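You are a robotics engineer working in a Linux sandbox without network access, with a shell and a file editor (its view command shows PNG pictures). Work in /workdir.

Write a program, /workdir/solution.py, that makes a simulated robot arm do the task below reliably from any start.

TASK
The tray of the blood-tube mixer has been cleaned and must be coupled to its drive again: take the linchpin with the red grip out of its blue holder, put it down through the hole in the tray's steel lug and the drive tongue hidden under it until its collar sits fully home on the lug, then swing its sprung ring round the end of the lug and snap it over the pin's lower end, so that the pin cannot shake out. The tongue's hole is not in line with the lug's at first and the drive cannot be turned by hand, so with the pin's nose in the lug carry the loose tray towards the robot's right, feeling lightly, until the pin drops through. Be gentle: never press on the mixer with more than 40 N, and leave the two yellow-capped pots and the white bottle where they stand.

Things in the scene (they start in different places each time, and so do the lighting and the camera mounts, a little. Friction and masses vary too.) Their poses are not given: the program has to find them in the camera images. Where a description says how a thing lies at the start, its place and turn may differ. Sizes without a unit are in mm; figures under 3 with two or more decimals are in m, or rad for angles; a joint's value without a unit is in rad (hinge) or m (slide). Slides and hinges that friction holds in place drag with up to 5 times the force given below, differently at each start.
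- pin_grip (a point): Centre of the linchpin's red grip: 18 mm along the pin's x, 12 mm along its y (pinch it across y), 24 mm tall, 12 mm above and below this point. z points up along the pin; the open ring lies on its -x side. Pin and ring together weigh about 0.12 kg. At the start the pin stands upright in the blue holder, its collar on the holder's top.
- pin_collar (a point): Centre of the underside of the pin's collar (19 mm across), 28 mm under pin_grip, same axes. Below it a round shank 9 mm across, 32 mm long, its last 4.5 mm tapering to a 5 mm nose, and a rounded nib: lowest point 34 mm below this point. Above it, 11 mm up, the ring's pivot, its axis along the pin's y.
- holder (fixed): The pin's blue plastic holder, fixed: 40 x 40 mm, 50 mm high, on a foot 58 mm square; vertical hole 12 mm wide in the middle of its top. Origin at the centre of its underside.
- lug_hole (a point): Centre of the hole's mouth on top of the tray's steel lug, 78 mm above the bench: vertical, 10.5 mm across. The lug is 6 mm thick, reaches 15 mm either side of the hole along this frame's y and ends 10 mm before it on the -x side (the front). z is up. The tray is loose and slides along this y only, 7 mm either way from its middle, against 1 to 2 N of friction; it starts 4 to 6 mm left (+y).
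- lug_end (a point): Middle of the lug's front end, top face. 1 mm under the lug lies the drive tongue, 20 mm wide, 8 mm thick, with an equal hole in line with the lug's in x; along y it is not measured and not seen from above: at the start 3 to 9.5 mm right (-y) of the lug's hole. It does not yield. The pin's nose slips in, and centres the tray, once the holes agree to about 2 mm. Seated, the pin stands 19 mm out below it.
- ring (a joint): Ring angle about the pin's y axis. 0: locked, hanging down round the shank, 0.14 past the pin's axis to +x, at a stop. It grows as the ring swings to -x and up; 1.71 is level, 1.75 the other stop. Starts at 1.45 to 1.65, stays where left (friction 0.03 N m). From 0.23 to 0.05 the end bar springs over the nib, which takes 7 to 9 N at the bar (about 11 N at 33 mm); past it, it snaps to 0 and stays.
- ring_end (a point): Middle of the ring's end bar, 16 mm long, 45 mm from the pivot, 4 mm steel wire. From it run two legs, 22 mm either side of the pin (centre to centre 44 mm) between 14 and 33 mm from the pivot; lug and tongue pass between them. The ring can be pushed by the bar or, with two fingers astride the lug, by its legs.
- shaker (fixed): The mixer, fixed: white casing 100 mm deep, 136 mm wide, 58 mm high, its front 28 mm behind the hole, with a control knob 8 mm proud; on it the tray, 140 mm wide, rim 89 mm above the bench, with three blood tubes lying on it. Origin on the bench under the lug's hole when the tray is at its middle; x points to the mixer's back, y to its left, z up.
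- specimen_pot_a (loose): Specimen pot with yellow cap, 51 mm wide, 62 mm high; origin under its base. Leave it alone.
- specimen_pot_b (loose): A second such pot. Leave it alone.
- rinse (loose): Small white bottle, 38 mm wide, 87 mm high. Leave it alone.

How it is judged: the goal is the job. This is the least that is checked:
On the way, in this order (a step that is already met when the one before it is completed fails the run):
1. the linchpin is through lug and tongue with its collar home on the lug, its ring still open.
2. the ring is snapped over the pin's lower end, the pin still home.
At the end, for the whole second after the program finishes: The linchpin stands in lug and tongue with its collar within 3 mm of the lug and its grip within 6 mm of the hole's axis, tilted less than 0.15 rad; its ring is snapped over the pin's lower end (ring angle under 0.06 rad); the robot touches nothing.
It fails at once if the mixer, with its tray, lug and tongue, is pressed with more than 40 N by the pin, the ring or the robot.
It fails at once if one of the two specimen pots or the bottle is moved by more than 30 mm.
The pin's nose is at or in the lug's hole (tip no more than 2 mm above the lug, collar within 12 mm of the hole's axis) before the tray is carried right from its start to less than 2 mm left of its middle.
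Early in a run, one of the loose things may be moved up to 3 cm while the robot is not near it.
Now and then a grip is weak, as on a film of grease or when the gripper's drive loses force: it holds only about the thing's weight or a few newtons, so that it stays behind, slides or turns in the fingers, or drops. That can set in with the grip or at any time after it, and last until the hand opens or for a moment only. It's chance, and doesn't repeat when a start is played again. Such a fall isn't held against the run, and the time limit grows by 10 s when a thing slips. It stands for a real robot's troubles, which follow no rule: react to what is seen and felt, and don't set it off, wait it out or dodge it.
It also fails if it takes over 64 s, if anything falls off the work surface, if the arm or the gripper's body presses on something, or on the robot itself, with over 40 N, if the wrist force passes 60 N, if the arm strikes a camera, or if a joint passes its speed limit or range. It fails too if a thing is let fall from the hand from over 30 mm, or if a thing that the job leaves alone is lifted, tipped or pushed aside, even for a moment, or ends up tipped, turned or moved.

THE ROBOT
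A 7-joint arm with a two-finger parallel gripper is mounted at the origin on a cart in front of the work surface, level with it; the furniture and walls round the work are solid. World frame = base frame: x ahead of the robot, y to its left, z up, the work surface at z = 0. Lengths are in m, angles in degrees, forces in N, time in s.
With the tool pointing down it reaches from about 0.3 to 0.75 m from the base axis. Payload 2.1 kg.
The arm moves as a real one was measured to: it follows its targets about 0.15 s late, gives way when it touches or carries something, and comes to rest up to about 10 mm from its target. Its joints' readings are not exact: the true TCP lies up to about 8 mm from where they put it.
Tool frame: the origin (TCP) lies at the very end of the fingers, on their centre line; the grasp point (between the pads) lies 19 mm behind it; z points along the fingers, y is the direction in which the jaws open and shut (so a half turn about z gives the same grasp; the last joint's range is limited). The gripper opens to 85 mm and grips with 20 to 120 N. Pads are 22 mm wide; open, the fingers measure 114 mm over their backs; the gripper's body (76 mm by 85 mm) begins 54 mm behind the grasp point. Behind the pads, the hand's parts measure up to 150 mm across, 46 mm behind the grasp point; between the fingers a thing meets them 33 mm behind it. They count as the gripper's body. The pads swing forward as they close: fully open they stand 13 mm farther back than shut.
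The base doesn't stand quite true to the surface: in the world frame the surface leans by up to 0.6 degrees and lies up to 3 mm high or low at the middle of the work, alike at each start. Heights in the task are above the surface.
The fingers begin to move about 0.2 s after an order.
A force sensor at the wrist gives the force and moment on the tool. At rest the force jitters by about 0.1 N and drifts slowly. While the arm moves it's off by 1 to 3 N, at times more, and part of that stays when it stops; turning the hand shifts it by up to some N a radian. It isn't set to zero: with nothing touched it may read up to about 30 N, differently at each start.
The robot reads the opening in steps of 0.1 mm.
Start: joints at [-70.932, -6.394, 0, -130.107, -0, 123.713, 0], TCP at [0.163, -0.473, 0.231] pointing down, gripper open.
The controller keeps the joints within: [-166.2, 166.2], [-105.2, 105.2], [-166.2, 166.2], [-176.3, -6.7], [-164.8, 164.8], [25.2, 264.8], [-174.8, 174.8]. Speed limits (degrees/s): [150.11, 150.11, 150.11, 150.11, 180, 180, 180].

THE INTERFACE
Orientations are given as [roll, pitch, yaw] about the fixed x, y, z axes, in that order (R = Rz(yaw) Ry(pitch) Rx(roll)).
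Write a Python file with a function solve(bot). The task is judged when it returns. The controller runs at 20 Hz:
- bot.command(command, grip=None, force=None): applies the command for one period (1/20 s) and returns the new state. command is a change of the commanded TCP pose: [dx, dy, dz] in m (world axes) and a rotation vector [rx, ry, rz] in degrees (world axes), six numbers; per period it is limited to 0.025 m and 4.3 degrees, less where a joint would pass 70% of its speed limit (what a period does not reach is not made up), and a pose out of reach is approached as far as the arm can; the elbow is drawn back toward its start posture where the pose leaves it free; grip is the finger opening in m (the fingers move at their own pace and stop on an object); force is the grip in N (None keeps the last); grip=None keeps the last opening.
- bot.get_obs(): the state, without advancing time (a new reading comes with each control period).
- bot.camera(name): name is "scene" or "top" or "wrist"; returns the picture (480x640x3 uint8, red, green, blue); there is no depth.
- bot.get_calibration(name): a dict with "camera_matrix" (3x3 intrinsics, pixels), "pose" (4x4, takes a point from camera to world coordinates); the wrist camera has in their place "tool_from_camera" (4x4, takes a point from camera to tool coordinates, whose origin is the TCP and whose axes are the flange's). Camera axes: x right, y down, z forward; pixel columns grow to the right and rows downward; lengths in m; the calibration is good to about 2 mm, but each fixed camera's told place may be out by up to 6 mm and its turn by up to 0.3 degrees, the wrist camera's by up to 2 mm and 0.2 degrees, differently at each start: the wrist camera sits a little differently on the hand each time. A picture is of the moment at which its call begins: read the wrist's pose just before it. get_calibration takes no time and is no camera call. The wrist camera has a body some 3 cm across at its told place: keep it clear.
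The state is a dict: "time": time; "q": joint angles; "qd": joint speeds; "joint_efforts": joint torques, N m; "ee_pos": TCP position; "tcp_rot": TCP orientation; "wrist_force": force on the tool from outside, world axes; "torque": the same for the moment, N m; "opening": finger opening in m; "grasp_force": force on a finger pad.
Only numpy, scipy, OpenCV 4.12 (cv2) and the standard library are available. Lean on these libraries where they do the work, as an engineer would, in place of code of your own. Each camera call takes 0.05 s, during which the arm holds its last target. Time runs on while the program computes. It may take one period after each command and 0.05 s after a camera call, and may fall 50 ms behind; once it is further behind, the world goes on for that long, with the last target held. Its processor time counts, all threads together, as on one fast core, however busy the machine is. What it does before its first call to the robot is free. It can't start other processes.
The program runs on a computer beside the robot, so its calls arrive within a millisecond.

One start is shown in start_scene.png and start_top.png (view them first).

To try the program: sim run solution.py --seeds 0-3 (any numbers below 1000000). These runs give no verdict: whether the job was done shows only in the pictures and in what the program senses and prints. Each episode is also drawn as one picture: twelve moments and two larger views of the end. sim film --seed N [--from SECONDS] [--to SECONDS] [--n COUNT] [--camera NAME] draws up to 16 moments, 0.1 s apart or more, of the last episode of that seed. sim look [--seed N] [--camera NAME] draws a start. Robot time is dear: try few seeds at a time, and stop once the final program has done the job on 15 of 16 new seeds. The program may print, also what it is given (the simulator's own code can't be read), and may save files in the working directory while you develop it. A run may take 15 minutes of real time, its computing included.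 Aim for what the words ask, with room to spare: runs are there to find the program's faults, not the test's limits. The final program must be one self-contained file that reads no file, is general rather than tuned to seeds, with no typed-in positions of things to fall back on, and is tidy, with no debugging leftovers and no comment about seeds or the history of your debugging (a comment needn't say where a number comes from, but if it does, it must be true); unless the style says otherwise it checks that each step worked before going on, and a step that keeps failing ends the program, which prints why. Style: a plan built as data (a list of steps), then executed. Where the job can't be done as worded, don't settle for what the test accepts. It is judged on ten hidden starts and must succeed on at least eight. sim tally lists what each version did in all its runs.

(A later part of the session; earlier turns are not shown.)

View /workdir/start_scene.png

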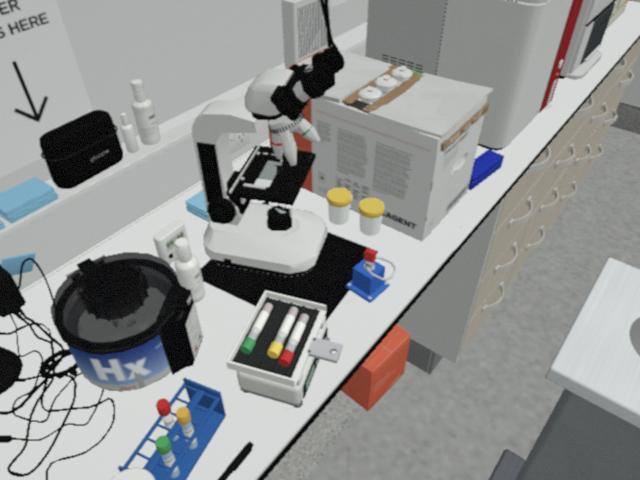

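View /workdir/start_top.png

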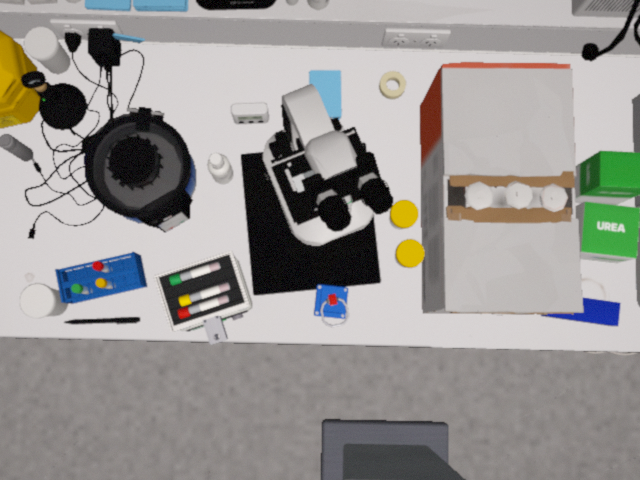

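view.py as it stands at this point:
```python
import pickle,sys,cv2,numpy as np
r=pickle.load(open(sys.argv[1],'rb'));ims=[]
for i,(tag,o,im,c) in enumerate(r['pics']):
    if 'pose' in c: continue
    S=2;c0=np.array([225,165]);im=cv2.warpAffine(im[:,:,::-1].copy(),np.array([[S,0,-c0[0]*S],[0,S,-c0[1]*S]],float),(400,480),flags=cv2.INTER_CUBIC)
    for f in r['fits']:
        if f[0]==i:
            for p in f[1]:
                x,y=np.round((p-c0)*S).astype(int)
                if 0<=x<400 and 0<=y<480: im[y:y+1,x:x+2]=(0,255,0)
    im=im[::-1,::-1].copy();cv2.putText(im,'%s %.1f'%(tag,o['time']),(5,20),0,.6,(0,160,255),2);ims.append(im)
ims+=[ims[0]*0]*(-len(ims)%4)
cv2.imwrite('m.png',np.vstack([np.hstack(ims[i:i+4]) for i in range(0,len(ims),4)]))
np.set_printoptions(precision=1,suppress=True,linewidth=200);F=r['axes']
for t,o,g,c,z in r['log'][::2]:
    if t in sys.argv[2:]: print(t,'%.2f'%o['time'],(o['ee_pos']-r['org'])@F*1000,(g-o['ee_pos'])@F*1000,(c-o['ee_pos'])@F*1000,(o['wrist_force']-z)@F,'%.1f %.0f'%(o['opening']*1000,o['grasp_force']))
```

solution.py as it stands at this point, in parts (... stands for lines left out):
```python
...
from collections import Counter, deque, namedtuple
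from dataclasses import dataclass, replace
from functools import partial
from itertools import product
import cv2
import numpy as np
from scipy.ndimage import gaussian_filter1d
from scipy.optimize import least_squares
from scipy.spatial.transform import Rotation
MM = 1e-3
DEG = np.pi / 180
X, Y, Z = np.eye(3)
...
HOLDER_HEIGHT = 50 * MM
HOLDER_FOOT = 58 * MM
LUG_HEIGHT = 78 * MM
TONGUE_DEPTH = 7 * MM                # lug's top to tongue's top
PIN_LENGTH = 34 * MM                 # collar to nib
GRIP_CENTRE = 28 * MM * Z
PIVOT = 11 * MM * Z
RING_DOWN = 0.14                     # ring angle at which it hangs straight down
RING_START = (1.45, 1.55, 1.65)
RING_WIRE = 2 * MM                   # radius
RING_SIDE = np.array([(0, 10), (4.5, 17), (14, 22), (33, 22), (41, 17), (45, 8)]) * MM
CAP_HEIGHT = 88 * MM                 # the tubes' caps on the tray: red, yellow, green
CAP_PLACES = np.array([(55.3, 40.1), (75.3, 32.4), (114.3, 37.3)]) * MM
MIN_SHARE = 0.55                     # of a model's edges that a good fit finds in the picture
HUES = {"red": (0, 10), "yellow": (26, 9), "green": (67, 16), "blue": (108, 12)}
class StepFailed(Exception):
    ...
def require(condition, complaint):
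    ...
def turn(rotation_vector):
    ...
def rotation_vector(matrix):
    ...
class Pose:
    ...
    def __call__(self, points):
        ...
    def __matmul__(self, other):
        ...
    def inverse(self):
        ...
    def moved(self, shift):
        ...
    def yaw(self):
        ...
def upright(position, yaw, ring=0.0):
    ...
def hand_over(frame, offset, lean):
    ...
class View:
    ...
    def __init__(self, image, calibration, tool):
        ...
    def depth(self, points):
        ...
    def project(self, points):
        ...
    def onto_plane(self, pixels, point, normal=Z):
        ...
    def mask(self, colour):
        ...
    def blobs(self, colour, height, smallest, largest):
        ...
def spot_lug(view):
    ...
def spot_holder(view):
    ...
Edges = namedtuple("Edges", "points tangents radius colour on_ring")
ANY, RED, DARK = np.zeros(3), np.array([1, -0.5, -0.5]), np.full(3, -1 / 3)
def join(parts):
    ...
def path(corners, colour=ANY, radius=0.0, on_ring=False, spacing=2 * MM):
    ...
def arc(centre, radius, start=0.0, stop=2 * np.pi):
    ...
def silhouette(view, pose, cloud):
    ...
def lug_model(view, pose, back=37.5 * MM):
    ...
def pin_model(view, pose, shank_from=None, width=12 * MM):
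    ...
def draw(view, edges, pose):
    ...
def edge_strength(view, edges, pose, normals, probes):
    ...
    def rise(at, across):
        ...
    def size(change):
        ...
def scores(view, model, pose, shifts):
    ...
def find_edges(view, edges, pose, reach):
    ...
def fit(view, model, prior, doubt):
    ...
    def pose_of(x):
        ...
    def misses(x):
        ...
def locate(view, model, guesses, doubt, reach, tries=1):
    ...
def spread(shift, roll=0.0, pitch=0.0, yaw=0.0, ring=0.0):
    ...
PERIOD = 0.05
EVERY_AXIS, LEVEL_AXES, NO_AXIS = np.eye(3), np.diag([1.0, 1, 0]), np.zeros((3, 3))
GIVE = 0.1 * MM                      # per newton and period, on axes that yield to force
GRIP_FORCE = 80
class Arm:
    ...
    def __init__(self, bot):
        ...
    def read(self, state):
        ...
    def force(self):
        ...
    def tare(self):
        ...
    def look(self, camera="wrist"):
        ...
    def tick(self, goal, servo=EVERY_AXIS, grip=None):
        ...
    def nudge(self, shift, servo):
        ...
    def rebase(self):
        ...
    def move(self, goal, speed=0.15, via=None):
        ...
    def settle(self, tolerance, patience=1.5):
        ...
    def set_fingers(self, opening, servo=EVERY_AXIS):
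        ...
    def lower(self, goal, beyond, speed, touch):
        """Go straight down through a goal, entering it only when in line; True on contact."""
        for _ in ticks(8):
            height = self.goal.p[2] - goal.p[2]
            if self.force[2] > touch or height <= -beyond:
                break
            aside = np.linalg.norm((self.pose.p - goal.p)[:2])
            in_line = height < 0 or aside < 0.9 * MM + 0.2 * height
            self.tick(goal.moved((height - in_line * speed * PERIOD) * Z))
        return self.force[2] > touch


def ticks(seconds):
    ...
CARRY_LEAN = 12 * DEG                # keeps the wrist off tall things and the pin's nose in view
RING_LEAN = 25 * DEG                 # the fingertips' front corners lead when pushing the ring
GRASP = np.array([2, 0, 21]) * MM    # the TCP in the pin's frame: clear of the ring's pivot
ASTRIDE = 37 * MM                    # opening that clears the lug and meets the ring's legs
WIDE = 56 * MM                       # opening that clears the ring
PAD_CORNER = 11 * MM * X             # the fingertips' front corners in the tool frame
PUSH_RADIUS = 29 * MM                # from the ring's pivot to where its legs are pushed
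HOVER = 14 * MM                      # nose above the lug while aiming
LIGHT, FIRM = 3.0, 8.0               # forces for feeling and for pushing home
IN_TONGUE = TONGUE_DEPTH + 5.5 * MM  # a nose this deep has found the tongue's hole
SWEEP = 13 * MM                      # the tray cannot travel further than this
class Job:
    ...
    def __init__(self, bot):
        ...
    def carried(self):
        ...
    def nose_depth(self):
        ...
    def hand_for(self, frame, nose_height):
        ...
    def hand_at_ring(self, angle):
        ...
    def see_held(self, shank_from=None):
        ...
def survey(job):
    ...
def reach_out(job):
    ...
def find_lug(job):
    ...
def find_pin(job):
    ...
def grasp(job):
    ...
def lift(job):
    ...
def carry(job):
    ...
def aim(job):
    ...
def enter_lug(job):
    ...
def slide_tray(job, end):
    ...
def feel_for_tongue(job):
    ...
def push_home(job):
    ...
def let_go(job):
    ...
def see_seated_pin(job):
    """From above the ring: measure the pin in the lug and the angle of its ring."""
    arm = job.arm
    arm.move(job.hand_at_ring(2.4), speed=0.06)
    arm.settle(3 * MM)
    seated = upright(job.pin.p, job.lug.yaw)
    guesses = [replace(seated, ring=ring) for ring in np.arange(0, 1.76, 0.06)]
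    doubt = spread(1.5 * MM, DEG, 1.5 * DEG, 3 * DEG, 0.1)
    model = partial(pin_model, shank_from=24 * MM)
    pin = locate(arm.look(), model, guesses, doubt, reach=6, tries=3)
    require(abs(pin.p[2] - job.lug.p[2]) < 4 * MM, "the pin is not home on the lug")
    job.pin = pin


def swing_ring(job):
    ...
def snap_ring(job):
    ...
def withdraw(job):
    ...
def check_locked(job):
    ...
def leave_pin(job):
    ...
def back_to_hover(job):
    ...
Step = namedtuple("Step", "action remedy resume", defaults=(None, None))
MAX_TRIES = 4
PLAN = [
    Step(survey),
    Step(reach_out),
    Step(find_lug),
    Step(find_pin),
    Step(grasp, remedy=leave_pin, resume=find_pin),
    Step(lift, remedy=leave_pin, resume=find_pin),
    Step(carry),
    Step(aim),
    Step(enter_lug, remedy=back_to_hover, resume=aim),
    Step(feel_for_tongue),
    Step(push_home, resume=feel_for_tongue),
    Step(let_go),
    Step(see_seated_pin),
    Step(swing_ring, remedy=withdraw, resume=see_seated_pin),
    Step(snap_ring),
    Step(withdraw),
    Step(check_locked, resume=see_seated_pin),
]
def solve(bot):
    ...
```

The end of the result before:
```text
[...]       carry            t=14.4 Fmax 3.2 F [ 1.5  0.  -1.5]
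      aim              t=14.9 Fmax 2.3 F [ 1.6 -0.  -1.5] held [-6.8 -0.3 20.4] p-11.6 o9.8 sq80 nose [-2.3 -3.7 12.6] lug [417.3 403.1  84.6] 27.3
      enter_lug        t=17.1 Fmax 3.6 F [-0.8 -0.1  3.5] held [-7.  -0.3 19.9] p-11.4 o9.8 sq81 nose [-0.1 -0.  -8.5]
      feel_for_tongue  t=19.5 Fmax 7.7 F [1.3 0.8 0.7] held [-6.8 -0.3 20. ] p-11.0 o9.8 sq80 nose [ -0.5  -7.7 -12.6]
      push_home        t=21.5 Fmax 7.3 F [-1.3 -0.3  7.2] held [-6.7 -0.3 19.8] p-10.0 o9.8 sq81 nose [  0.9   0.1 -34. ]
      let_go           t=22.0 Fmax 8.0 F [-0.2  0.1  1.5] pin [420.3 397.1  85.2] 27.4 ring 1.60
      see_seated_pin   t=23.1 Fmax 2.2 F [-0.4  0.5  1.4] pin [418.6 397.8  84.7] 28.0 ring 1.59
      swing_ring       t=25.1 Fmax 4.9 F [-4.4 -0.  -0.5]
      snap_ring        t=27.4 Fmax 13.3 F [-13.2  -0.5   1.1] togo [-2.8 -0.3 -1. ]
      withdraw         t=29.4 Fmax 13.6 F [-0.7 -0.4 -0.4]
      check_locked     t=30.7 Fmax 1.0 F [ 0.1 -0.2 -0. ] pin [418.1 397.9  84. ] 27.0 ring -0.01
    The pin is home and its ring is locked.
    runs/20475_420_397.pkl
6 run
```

```bash
cd /workdir; ls runs; python3 view.py runs/20419*.pkl lift carry aim; echo; python3 view.py runs/20421*.pkl enter_lug; echo; python3 view.py runs/20441*.pkl lift leave_pin
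python3 - <<'E'
import pickle,glob,numpy as np
for f in sorted(glob.glob('runs/*.pkl')):
    r=pickle.load(open(f,'rb'));qd=np.array([l[1]['qd'] for l in r['log']]);s=np.abs(qd)/np.array([150]*4+[180]*3);i,j=np.unravel_index(s.argmax(),s.shape)
    q=np.array([l[1]['q'] for l in r['log']])
    print(f,r['log'][i][0],j,round(s.max(),2),q.min(0).round(),q.max(0).round(),[ (t,round(max(s[k].max() for k,l in enumerate(r['log']) if l[0]==t),2)) for t in ('reach_out','see_seated_pin')])
E
```

View /workdir/m.png

```text
20340_446_389.pkl
20343_427_367.pkl
20418_405_355.pkl
20419_405_321.pkl
20421_468_408.pkl
20441_413_376.pkl
20470_464_402.pkl
20475_420_397.pkl
lift 8.72 [ -29.  -184.1   -8.7] [-0.  -0.1  1.4] [4.3 1.4 1.3] [ 0.1 -0.2  0.2] 10.0 80
lift 8.82 [ -29.  -184.1   -8.6] [ 0.  -0.1  4.2] [4.3 1.4 4.1] [-0.2 -0.1 -0. ] 10.0 80
lift 8.93 [ -28.8 -184.1   -8.5] [-0.2 -0.2  6.9] [4.1 1.3 6.8] [-0.1 -0.3 -1.6] 10.0 80
lift 9.03 [ -28.1 -184.2   -8. ] [-1.  -0.2  9.2] [3.3 1.3 9.1] [-0.2 -0.2 -1.4] 10.0 80
lift 9.12 [ -27.7 -184.4   -7.5] [-1.3 -0.  11.5] [ 2.9  1.5 11.3] [-3.   0.2 -2.2] 10.0 80
lift 9.22 [ -27.6 -184.4   -6.8] [-2.5 -0.  13.6] [ 1.8  1.5 13.5] [-3.8  0.2 -2.6] 10.0 80
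lift 9.32 [ -27.7 -184.5   -5.1] [-4.   0.1 14.6] [ 0.3  1.6 14.5] [-3.8 -0.2 -2.5] 10.0 80
lift 9.43 [ -27.9 -184.5   -2. ] [-5.3  0.1 14.4] [-1.1  1.6 14.2] [-3.2  0.2 -2.2] 10.0 80
lift 9.53 [ -28.1 -184.5    1.9] [-6.4  0.2 13.3] [-2.2  1.7 13.2] [-2.3 -0.1 -1.7] 10.0 80
carry 9.68 [ -28.5 -184.5    7.6] [-6.6  0.2 10. ] [-4.   1.4 11.2] [-1.6 -0.1 -1.6] 10.0 80
carry 9.78 [ -28.7 -184.7   11. ] [-6.4  0.4 14.6] [-4.5  1.3 15.7] [-1.1  0.5 -2.1] 10.0 80
carry 9.88 [ -29.  -185.3   17.1] [-6.1  1.  22.3] [-4.8  1.7 23.4] [-0.9  0.2 -2.8] 10.0 80
carry 9.97 [ -28.  -186.2   29.2] [-7.1  1.9 26.2] [-6.1  2.6 27.2] [-0.1 -0.6 -3.3] 10.0 80
carry 10.07 [ -26.3 -187.4   46.9] [-8.8  3.1 22.3] [-8.2  3.8 23.3] [ 1.3  0.2 -1.8] 10.0 80
carry 10.18 [ -26.6 -187.7   64.3] [-8.5  3.4 12.9] [-8.1  4.  13.9] [-0.1  0.  -0.6] 10.0 80
carry 10.28 [ -29.1 -187.3   75.5] [-5.8  4.2  2.8] [-5.6  4.9  3.8] [ 0.1 -0.8 -0.1] 10.0 80
carry 10.38 [ -30.8 -185.4   79. ] [-2.2 11.5 -0.2] [-2.1 12.3  0.4] [-0.2 -0.6 -0.7] 10.0 80
carry 10.47 [ -31.  -177.7   78.3] [ 1.5 21.2  1.3] [ 1.4 21.9  1.1] [-0.5 -1.7 -2.1] 10.0 80
carry 10.57 [ -29.5 -160.7   78.3] [ 4.7 27.5  2.2] [ 4.8 28.8  2.4] [-0.2 -1.7 -2.3] 10.0 80
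carry 10.68 [ -26.4 -135.    79.7] [ 7.  28.5  1.5] [ 7.4 29.7  1.9] [-0.9 -0.6 -2.7] 10.0 80
carry 10.78 [ -21.7 -105.7   82.2] [ 7.8 26.4 -0.8] [ 8.7 27.1 -0.6] [-0.5  0.6 -3. ] 10.0 80
carry 10.88 [-16.6 -77.7  83.7] [ 7.8 23.5 -2.9] [ 8.8 23.4 -3.2] [-0.1  0.6 -1.3] 10.0 80
carry 10.97 [-11.9 -53.5  83. ] [ 7.4 20.4 -3.6] [ 8.4 20.  -4.2] [ 0.4  0.1 -1. ] 10.0 80
carry 11.07 [ -7.6 -33.5  80.6] [ 6.3 16.4 -3.2] [ 7.4 16.3 -3.8] [-0.1  1.1 -1.7] 11.7 10
carry 11.18 [ -4.1 -17.8  77.2] [ 5.  11.5 -2.4] [ 6.1 11.7 -2.7] [ 0.3  0.8 -1.9] 9.6 81
carry 11.28 [-1.5 -7.  73.7] [ 3.7  6.9 -1.8] [ 4.6  7.2 -1.7] [ 0.   0.7 -2. ] 9.6 81
carry 11.38 [ 0.  -1.1 70.6] [ 2.7  4.  -1.2] [ 3.5  4.3 -0.9] [ 0.5  0.5 -1.2] 9.6 81
carry 11.47 [ 0.6  0.9 68. ] [ 2.4  2.9 -0.6] [ 3.1  3.3 -0.2] [-0.3  0.3 -1.7] 9.6 81
carry 11.57 [ 0.7  1.2 66.2] [2.3 2.8 0.2] [3.7 4.  1. ] [-0.2  0.  -1.5] 9.6 81

enter_lug 14.26 [ 1.3  3.5 67.8] [ 0.3 -0.1  0. ] [ 3.7 -0.4  1.2] [ 0.2 -0.1 -0.1] 10.0 80
enter_lug 14.36 [ 1.3  3.5 67.7] [ 0.1 -0.1 -0.9] [ 3.3 -0.5  0.2] [ 0.2 -0.1  0.1] 10.0 80
enter_lug 14.46 [ 1.2  3.4 67. ] [ 0.2  0.  -1.4] [ 3.5 -0.4 -0.2] [ 0.1 -0.1  0.1] 10.0 80
enter_lug 14.56 [ 1.   3.1 65.9] [ 0.4  0.2 -1.3] [ 3.8 -0.1 -0.4] [ 0.1 -0.2  0.4] 10.0 80
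enter_lug 14.66 [ 0.6  2.9 64.5] [ 0.8  0.4 -1. ] [ 4.3  0.2 -0.1] [0.2 0.  0.2] 10.0 80
enter_lug 14.76 [ 0.3  2.7 63.1] [ 1.1  0.7 -0.8] [5.  0.6 0.3] [0.2 0.  0.2] 10.0 80
enter_lug 14.86 [-0.   2.5 62. ] [ 1.4  0.9 -0.7] [5.7 1.  0.4] [ 0.2 -0.2  0.1] 10.0 80
enter_lug 14.96 [-0.2  2.3 61.1] [ 1.5  1.1 -1. ] [6.3 1.6 0.3] [0.2 0.  0.3] 10.0 80
enter_lug 15.06 [-0.1  2.3 60.5] [ 1.5  1.1 -0.4] [6.7 2.  0.9] [0.1 0.2 0.1] 10.0 80
enter_lug 15.16 [ 0.3  2.3 60.3] [ 1.1  1.  -0.1] [6.8 2.3 1. ] [0.  0.1 0.1] 10.0 80
enter_lug 15.26 [ 0.6  2.5 60.2] [ 0.7  0.9 -0.6] [6.6 2.4 0.5] [-0.1  0.1  0.2] 10.0 80
enter_lug 15.36 [ 0.6  2.4 59.8] [ 0.7  1.  -1.4] [ 6.8  2.8 -0.3] [ 0.1 -0.   0.1] 10.0 80
enter_lug 15.46 [ 0.4  2.1 58.9] [ 0.9  1.3 -1. ] [7.2 3.3 0. ] [0.1 0.1 0. ] 10.0 80
enter_lug 15.56 [ 0.2  2.  57.9] [1.2 1.4 0. ] [7.8 3.9 0.8] [-0.1  0.1 -0.2] 10.0 80
enter_lug 15.66 [ 0.2  1.9 57.6] [1.2 1.5 0.4] [8.2 4.4 1.3] [ 0.2 -0.1 -0.2] 10.0 80
enter_lug 15.76 [ 0.5  2.  57.8] [0.9 1.4 0.1] [8.2 4.8 1.2] [ 0.1  0.1 -0.1] 10.0 80
enter_lug 15.86 [ 0.8  2.1 58.1] [ 0.5  1.3 -0.2] [8.1 5.1 0.9] [ 0.3 -0.2  0. ] 10.0 80
enter_lug 15.96 [ 1.1  2.2 58.3] [ 0.2  1.2 -0.3] [7.9 5.4 0.6] [-0.1  0.1 -0.1] 10.0 80
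enter_lug 16.06 [ 1.5  2.3 58.3] [-0.2  1.  -0.4] [7.5 5.6 0.5] [-0.  -0.1  0.1] 10.0 80
enter_lug 16.16 [ 2.   2.5 58.2] [-0.6  0.9 -1.3] [ 6.9  5.7 -0.6] [ 0.  -0.2  0.1] 10.0 80
enter_lug 16.26 [ 2.4  2.7 57.5] [-1.1  0.7 -0.7] [6.1 5.7 0. ] [ 0.2 -0.1 -0. ] 10.0 80
enter_lug 16.36 [ 2.8  2.8 56.8] [-1.4  0.5  0. ] [5.4 5.7 0.4] [ 0.1 -0.1  0. ] 10.0 80
enter_lug 16.46 [ 3.1  3.  56.6] [-1.7  0.4  0.3] [4.6 5.7 0.8] [ 0.3 -0.1 -0.1] 10.0 80
enter_lug 16.56 [ 3.4  3.1 56.7] [-2.   0.3  0.1] [3.7 5.7 0.8] [ 0.2 -0.2 -0.2] 10.0 80
enter_lug 16.66 [ 3.4  3.3 56.8] [-2.1  0.1  0.1] [3.  5.6 0.7] [ 0.1 -0.1  0.1] 10.0 80
enter_lug 16.76 [ 3.2  3.5 56.4] [-1.8 -0.1  0.4] [2.6 5.4 1.1] [-0.1 -0.   0.3] 10.0 80
enter_lug 16.86 [ 2.9  3.6 56. ] [-1.5 -0.3  0.9] [2.4 5.1 1.7] [-0.  -0.2  0.1] 10.0 80
enter_lug 16.96 [ 2.7  3.7 55.6] [-1.4 -0.3  1.2] [2.2 4.9 2.4] [ 0.1 -0.   0.2] 10.0 80
enter_lug 17.06 [ 2.7  3.8 55.5] [-1.3 -0.5  1.3] [1.8 4.7 3. ] [ 0.2 -0.1  0.1] 10.0 80
enter_lug 17.16 [ 2.8  3.9 55.6] [-1.4 -0.5  1.3] [1.3 4.5 3.4] [ 0.2 -0.2  0.2] 10.0 80
enter_lug 17.26 [ 2.9  3.9 55.5] [-1.5 -0.5  1.3] [0.8 4.3 3.8] [ 0.2 -0.1  0.2] 10.0 80
enter_lug 17.36 [ 2.8  4.  55.5] [-1.4 -0.7  1.4] [0.5 4.  4.2] [ 0.1 -0.   0.2] 10.0 80
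enter_lug 17.46 [ 2.7  4.1 55.4] [-1.3 -0.7  1.5] [0.1 3.8 4.7] [ 0. -0.  0.] 10.0 80
enter_lug 17.56 [ 2.7  4.1 55.3] [-1.3 -0.7  1.5] [-0.2  3.5  5.2] [ 0.1 -0.   0. ] 10.0 80
enter_lug 17.66 [ 2.7  4.1 55.3] [-1.3 -0.7  1.5] [-0.6  3.3  5.7] [ 0.  -0.1 -0. ] 10.0 80
enter_lug 17.76 [ 2.7  4.1 55.4] [-1.4 -0.7  1.5] [-1.1  3.1  6.2] [ 0.1 -0.1 -0.2] 10.0 80
enter_lug 17.86 [ 2.7  4.1 55.4] [-1.4 -0.7  1.5] [-1.5  2.9  6.6] [ 0.  -0.2 -0.3] 10.0 80
enter_lug 17.96 [ 2.6  4.  55.6] [-1.2 -0.6  1.2] [-1.8  2.8  6.8] [ 0.1 -0.1 -0.3] 10.0 80
enter_lug 18.06 [ 2.3  3.8 56. ] [-0.9 -0.4  0.9] [-1.8  2.9  6.7] [ 0.2 -0.  -0. ] 10.0 80
enter_lug 18.16 [ 2.   3.7 56.5] [-0.6 -0.3  0.3] [-1.7  2.9  6.4] [-0.  -0.1  0.1] 10.0 80
enter_lug 18.26 [ 1.5  3.5 56.7] [-0.2 -0.1 -0.9] [-1.4  3.   5.1] [0.  0.1 0.2] 10.0 80
enter_lug 18.36 [ 1.1  3.3 56.1] [ 0.3  0.1 -1.5] [-0.9  3.2  4.5] [0.  0.2 0.1] 10.0 80
enter_lug 18.46 [ 0.5  3.  55.2] [ 0.8  0.4 -1.7] [-0.1  3.6  4.1] [ 0.4 -0.1  0.1] 10.0 80
enter_lug 18.56 [ 0.1  2.8 54.5] [ 1.3  0.6 -2. ] [0.7 4.  3.5] [ 0.4 -0.1 -0.2] 10.0 80
enter_lug 18.66 [-0.2  2.7 53.9] [ 1.6  0.7 -2.5] [1.5 4.3 2.7] [ 0.1 -0.1 -0.1] 10.0 80
enter_lug 18.76 [-0.5  2.6 53.3] [ 1.9  0.8 -3. ] [2.3 4.7 1.6] [ 0.2 -0.2  0.1] 10.0 80
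enter_lug 18.86 [-0.8  2.4 52.7] [ 2.2  0.9 -3.6] [3.2 5.1 0.4] [0.1 0.1 0. ] 10.0 80
enter_lug 18.96 [-1.   2.3 52.1] [ 2.4  1.1 -4.1] [ 4.2  5.5 -1. ] [0.2 0.1 0.9] 10.0 80
enter_lug 19.06 [-0.9  2.4 51.8] [ 2.2  1.  -4.8] [ 4.8  5.7 -2.7] [0.4 0.3 0.6] 10.0 80
enter_lug 19.16 [-0.4  2.8 50.3] [ 1.8  0.6 -4.4] [ 5.   5.6 -3.2] [0.5 0.3 0.8] 10.0 80
enter_lug 19.26 [ 0.3  3.4 48. ] [ 1.1  0.  -3.2] [ 4.7  5.2 -2.9] [1.2 0.3 1. ] 10.0 80
enter_lug 19.36 [ 0.6  3.6 45.5] [ 0.8 -0.2 -1.9] [ 4.6  4.9 -2. ] [1.2 0.8 0.3] 10.0 80

lift 9.58 [ -26.  -240.6   -8.6] [-0. -0. -0.] [ 4.4  1.1 -0.6] [ 0.  -0.5  0.2] 10.0 80
lift 9.68 [ -26.  -240.6   -8.6] [-0.  -0.2  2.8] [4.4 0.9 2.1] [-0.  -0.4  0.3] 10.0 80
lift 9.78 [ -25.8 -240.7   -8.4] [-0.2 -0.4  5.5] [4.2 0.7 4.8] [ 0.  -0.4 -0.9] 11.2 37
lift 9.88 [ -25.4 -240.6   -8.2] [-0.6 -0.6  8. ] [3.8 0.5 7.4] [-0.4 -0.5 -1. ] 11.7 13
lift 9.98 [ -24.  -240.6   -7.2] [-2.1 -0.8  9.8] [2.3 0.3 9.2] [-0.3 -0.9 -1. ] 11.7 12
lift 10.08 [ -22.4 -240.5   -5.3] [-3.8 -1.2 10.7] [ 0.6 -0.1 10.1] [-0.6  0.  -1.4] 11.7 11
lift 10.18 [ -20.9 -240.4   -2.5] [-5.6 -1.3 10.7] [-1.2 -0.2 10.1] [-0.4  0.1 -0.9] 11.7 10
lift 10.28 [ -19.2 -240.3    0.9] [-7.4 -1.5 10.2] [-3.  -0.4  9.5] [-0.4 -0.  -0.9] 11.7 8
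leave_pin 10.43 [ -18.7 -239.5    5.1] [-0.  -0.5 -2.7] [-3.6 -1.   8. ] [-0.3  0.1 -1.2] 11.4 12
leave_pin 10.53 [ -18.9 -239.5    7.2] [ 0.1 -0.5 -4.8] [-3.5 -1.3  6. ] [-0.2 -0.3 -1.1] 11.2 12
leave_pin 10.63 [ -19.2 -239.7    7.9] [ 0.5 -0.3 -5.4] [-3.  -1.2  5.3] [-0.3 -0.3 -0.2] 17.2 0
leave_pin 10.73 [ -19.1 -240.     8.3] [ 0.4 -0.  -5.8] [-2.9 -1.   4.9] [-0.1 -0.4 -0.2] 31.9 0
leave_pin 10.83 [ -19.  -239.9    8.5] [ 0.3 -0.1 -6.1] [-2.9 -1.   4.7] [ 0.1 -0.3 -0.2] 37.0 0
leave_pin 10.93 [ -19.  -239.8    8.7] [ 0.3 -0.2 -5.1] [-2.9 -1.2  4.3] [ 0.1 -0.1 -0.2] 37.0 0
leave_pin 11.03 [ -18.8 -239.7    9.2] [-0.  -0.3  2.5] [-2.8 -1.2 10.5] [-0.1 -0.1 -0.4] 37.0 0
leave_pin 11.13 [ -17.  -239.5   12.9] [-1.7 -0.6 10.3] [-4.  -1.3 16.6] [ 0.  -0.  -0.5] 37.0 0
leave_pin 11.23 [ -14.6 -239.    21.3] [-4.2 -1.  10. ] [-6.6 -1.7 15.4] [ 0.1 -0.1 -0. ] 37.0 0
lift 17.37 [ -25.2 -241.8   -8.7] [ 0.  -0.   1.4] [ 1.5 -0.5  5. ] [-0.3 -0.1 -1.3] 10.0 81
lift 17.47 [ -25.2 -241.9   -8.7] [-0.1 -0.   4.2] [ 1.5 -0.5  7.8] [-0.1 -0.2 -1.3] 10.0 81
lift 17.57 [ -24.9 -242.    -8.1] [-0.4 -0.   6.4] [ 1.1 -0.5 10. ] [-2.5 -0.  -1.7] 10.0 81
lift 17.67 [ -24.8 -242.    -7.3] [-1.1 -0.   8.4] [ 0.4 -0.5 12. ] [-2.9 -0.1 -2.2] 10.0 81
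lift 17.77 [ -24.9 -242.    -5.8] [-2.2 -0.   9.8] [-0.6 -0.5 13.4] [-2.8 -0.4 -2.3] 10.0 81
lift 17.87 [ -25.1 -242.    -3.3] [-3.1 -0.2 10. ] [-1.6 -0.6 13.6] [-2.8 -0.3 -2.2] 10.0 81
lift 17.97 [ -25.3 -242.1    0.2] [-4.1 -0.3  9.4] [-2.5 -0.8 13. ] [-2.3 -0.1 -2.1] 10.0 81
runs/20340_446_389.pkl see_seated_pin 4 0.48 [ -71.  -42.  -36. -156.  -37.  118.   -2.] [  78.   18.   40. -127.   20.  184.   51.] [('reach_out', np.float64(0.3)), ('see_seated_pin', np.float64(0.48))]
runs/20343_427_367.pkl see_seated_pin 4 0.65 [ -71.  -44.  -20. -157.  -64.  118.   -0.] [  59.   15.   45. -130.   20.  174.   87.] [('reach_out', np.float64(0.3)), ('see_seated_pin', np.float64(0.65))]
runs/20418_405_355.pkl see_seated_pin 4 0.68 [ -71.  -48.  -12. -160.  -75.  116.  -21.] [  48.   12.   45. -130.   23.  176.   90.] [('reach_out', np.float64(0.33)), ('see_seated_pin', np.float64(0.68))]
runs/20419_405_321.pkl see_seated_pin 4 0.67 [ -71.  -47.   -4. -160.  -88.  117.   -2.] [  38.   11.   40. -130.   22.  178.   94.] [('reach_out', np.float64(0.33)), ('see_seated_pin', np.float64(0.67))]
runs/20421_468_408.pkl see_seated_pin 4 0.48 [ -71.  -39.  -32. -154.  -41.  119.  -21.] [  74.   22.   42. -120.   18.  178.   64.] [('reach_out', np.float64(0.3)), ('see_seated_pin', np.float64(0.48))]
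runs/20441_413_376.pkl see_seated_pin 4 0.66 [ -71.  -48.  -18. -159.  -65.  116.  -34.] [  59.   15.   48. -130.   22.  173.   90.] [('reach_out', np.float64(0.34)), ('see_seated_pin', np.float64(0.66))]
runs/20470_464_402.pkl see_seated_pin 4 0.51 [ -71.  -40.  -33. -154.  -45.  119.   -0.] [  75.   21.   43. -121.   18.  177.   68.] [('reach_out', np.float64(0.31)), ('see_seated_pin', np.float64(0.51))]
runs/20475_420_397.pkl see_seated_pin 4 0.62 [ -71.  -46.  -47. -158.  -57.  117.   -2.] [  90.   18.   43. -129.   22.  184.   71.] [('reach_out', np.float64(0.32)), ('see_seated_pin', np.float64(0.62))]
```

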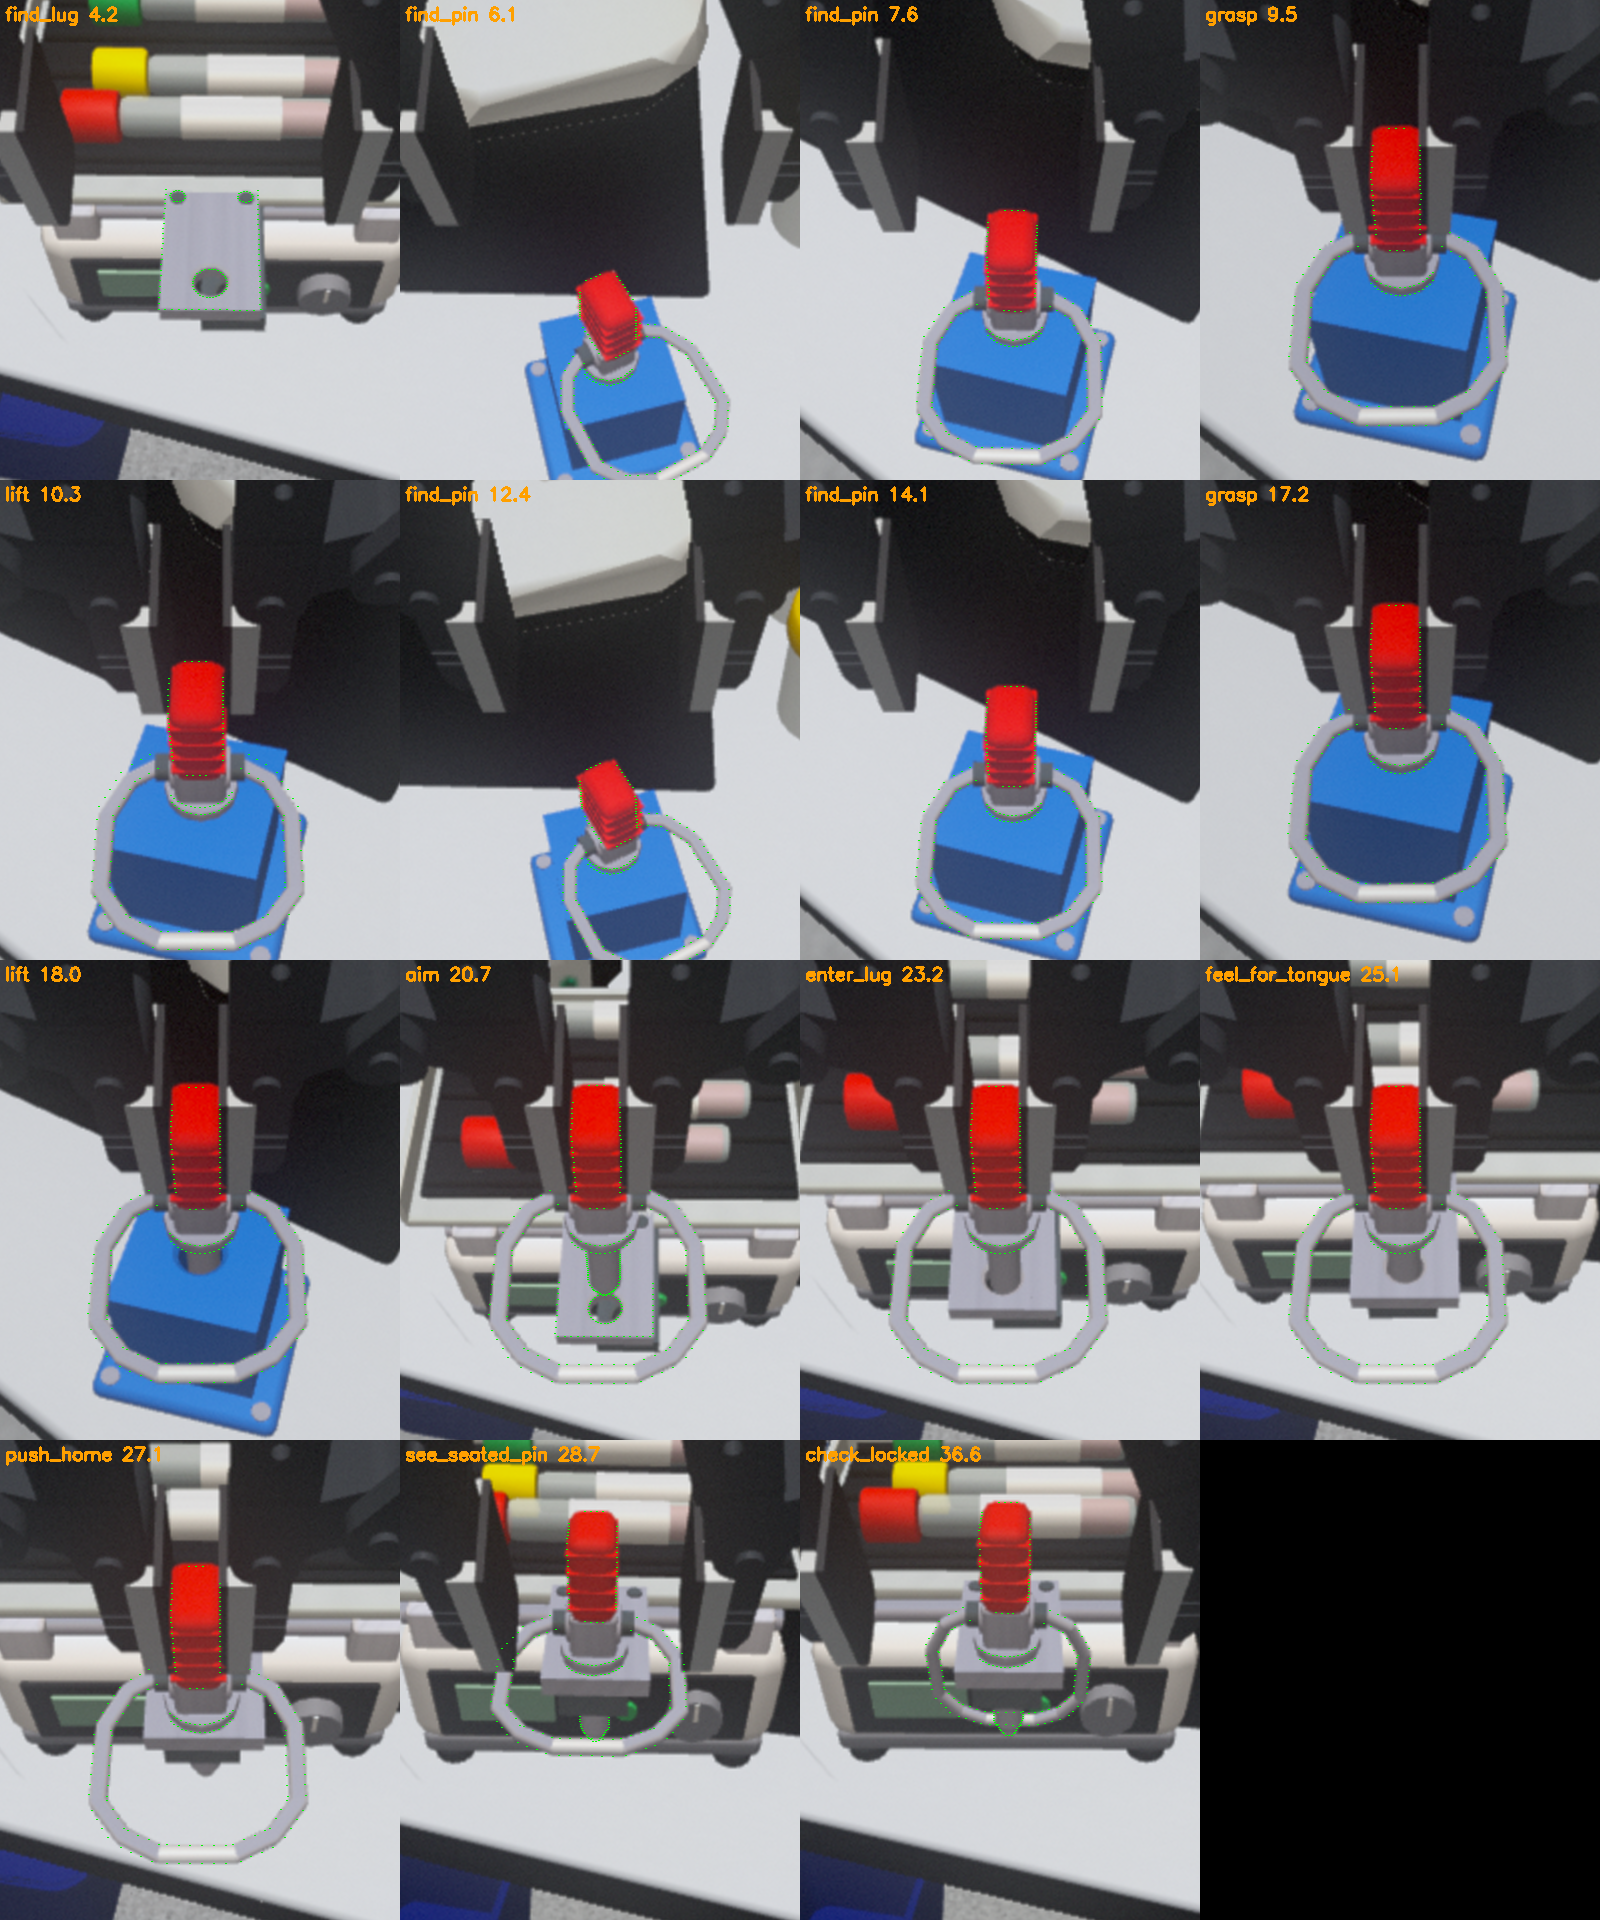

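```bash
cd /workdir; python3 - <<'E'
s=open('part2.py').read()
s=s.replace('''"""Go straight down through a goal, entering it only when in line; True on contact."""''','''"""Go straight down through a goal, more slowly while out of line; True on contact."""''')
s=s.replace('''            in_line = height < 0 or aside < 0.9 * MM + 0.2 * height
            self.tick(goal.moved((height - in_line * speed * PERIOD) * Z))''','''            pace = speed if aside < 1.5 * MM + 0.2 * max(height, 0) else speed / 3
            self.tick(goal.moved((height - pace * PERIOD) * Z))''')
s=s.replace("arm.move(job.hand_at_ring(2.4), speed=0.06)","arm.move(job.hand_at_ring(2.4), speed=0.035)")
open('part2.py','w').write(s)
E
cat part1.py part2.py > solution.py
cat solution.py - > drop.py <<'E'

import pickle,time
def solve(bot):
    job=Job(bot); arm=job.arm
    for f in (survey,reach_out,find_lug,find_pin,grasp,lift): f(job)
    rng=np.random.default_rng(int(job.lug.p[0]*1e7)); when=int(rng.uniform(8,55)); n=[0]; tick=arm.tick
    def t(goal,servo=EVERY_AXIS,grip=None):
        n[0]+=1
        if n[0]==when: grip=.0135
        if n[0]==when+8: raise KeyError
        tick(goal,servo,grip)
    arm.tick=t
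    try:
        for f in (carry,aim,enter_lug): f(job)
    except (KeyError,StepFailed): pass
    arm.tick=tick; at=job.carried.p
    print('drop tick',when,job.lug.inverse()(at)*1e3,job.lug.inverse()(job.holder)*1e3)
    arm.move(arm.goal.moved(.03*Z)); arm.tick(arm.goal,grip=.085)
    arm.move(hand_over(upright(np.r_[at[:2],0],0),(-.03,0,.17),20*DEG)); arm.settle(.008)
    pics=[(n,bot.get_obs(),bot.camera(n),bot.get_calibration(n)) for n in('wrist','scene','top')]
    pickle.dump((pics,(job.lug.p,job.lug.R),job.holder),open('drops/%d_%d.pkl'%(when,job.lug.p[0]*1e4),'wb'))
E
mkdir -p drops; sim run drop.py --seeds 20-27 | grep -e seed -e drop -e Error | grep -v drawn; python3 - <<'E'
import pickle,glob,cv2,numpy as np
ims=[]
for f in sorted(glob.glob('drops/*.pkl')):
    p=pickle.load(open(f,'rb'))[0]
    a=p[0][2][::-1,::-1,::-1][120:420,140:500].copy(); b=p[1][2][180:480,150:450,::-1]
    cv2.putText(a,f[6:],(5,20),0,.6,(0,160,255),2); ims.append(np.hstack([a,b]))
ims+=[ims[0]*0]*(-len(ims)%3)
cv2.imwrite('m.png',np.vstack([np.hstack(ims[i:i+3]) for i in range(0,len(ims),3)]))
E
```

View /workdir/m.png

```text
seed 20: ran (14.59 s, 0.24 s of it while the program computed)
    drop tick 11 [-107.3583215  -200.84124757   60.84444763] [-108.24116296 -206.01284965  -28.43982683]
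seed 21: stopped at 10.16 s: the program stopped with an error, or used up its computing time (10.16 s, 0.21 s of it while the program computed)
      File "/workdir/drop.py", line 757, in solve
      File "/workdir/drop.py", line 562, in lift
      File "/workdir/drop.py", line 491, in see_held
      File "/workdir/drop.py", line 327, in locate
      File "/workdir/drop.py", line 47, in require
seed 22: ran (15.06 s, 0.16 s of it while the program computed)
    drop tick 41 [ 1.47477933e-01 -9.47870821e-03  4.32157308e+01] [-56.7058028  -44.62559998 -26.90933174]
seed 23: ran (13.7 s, 0.1 s of it while the program computed)
    drop tick 25 [ 0.3079517  -2.32251192 46.09584617] [ -35.10106766 -102.2475414   -26.96085015]
seed 24: ran (15.47 s, 0.23 s of it while the program computed)
    drop tick 25 [-53.12019104 -91.10779661  65.73130078] [-126.35959304 -246.06728169  -28.94787782]
seed 25: ran (14.2 s, 0.2 s of it while the program computed)
    drop tick 20 [ -8.33195729 -37.51779126  65.07598097] [ -14.77573052 -160.5609698   -26.31238748]
seed 26: ran (13.34 s, 0.34 s of it while the program computed)
    drop tick 11 [-77.53817952 -68.19062629  62.14939133] [-78.26811449 -71.61868639 -26.46633748]
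seed 27: ran (14.77 s, 0.32 s of it while the program computed)
    drop tick 37 [ 0.77676076  0.54988407 46.53621978] [ -52.65990798 -112.88854955  -27.11570915]
```

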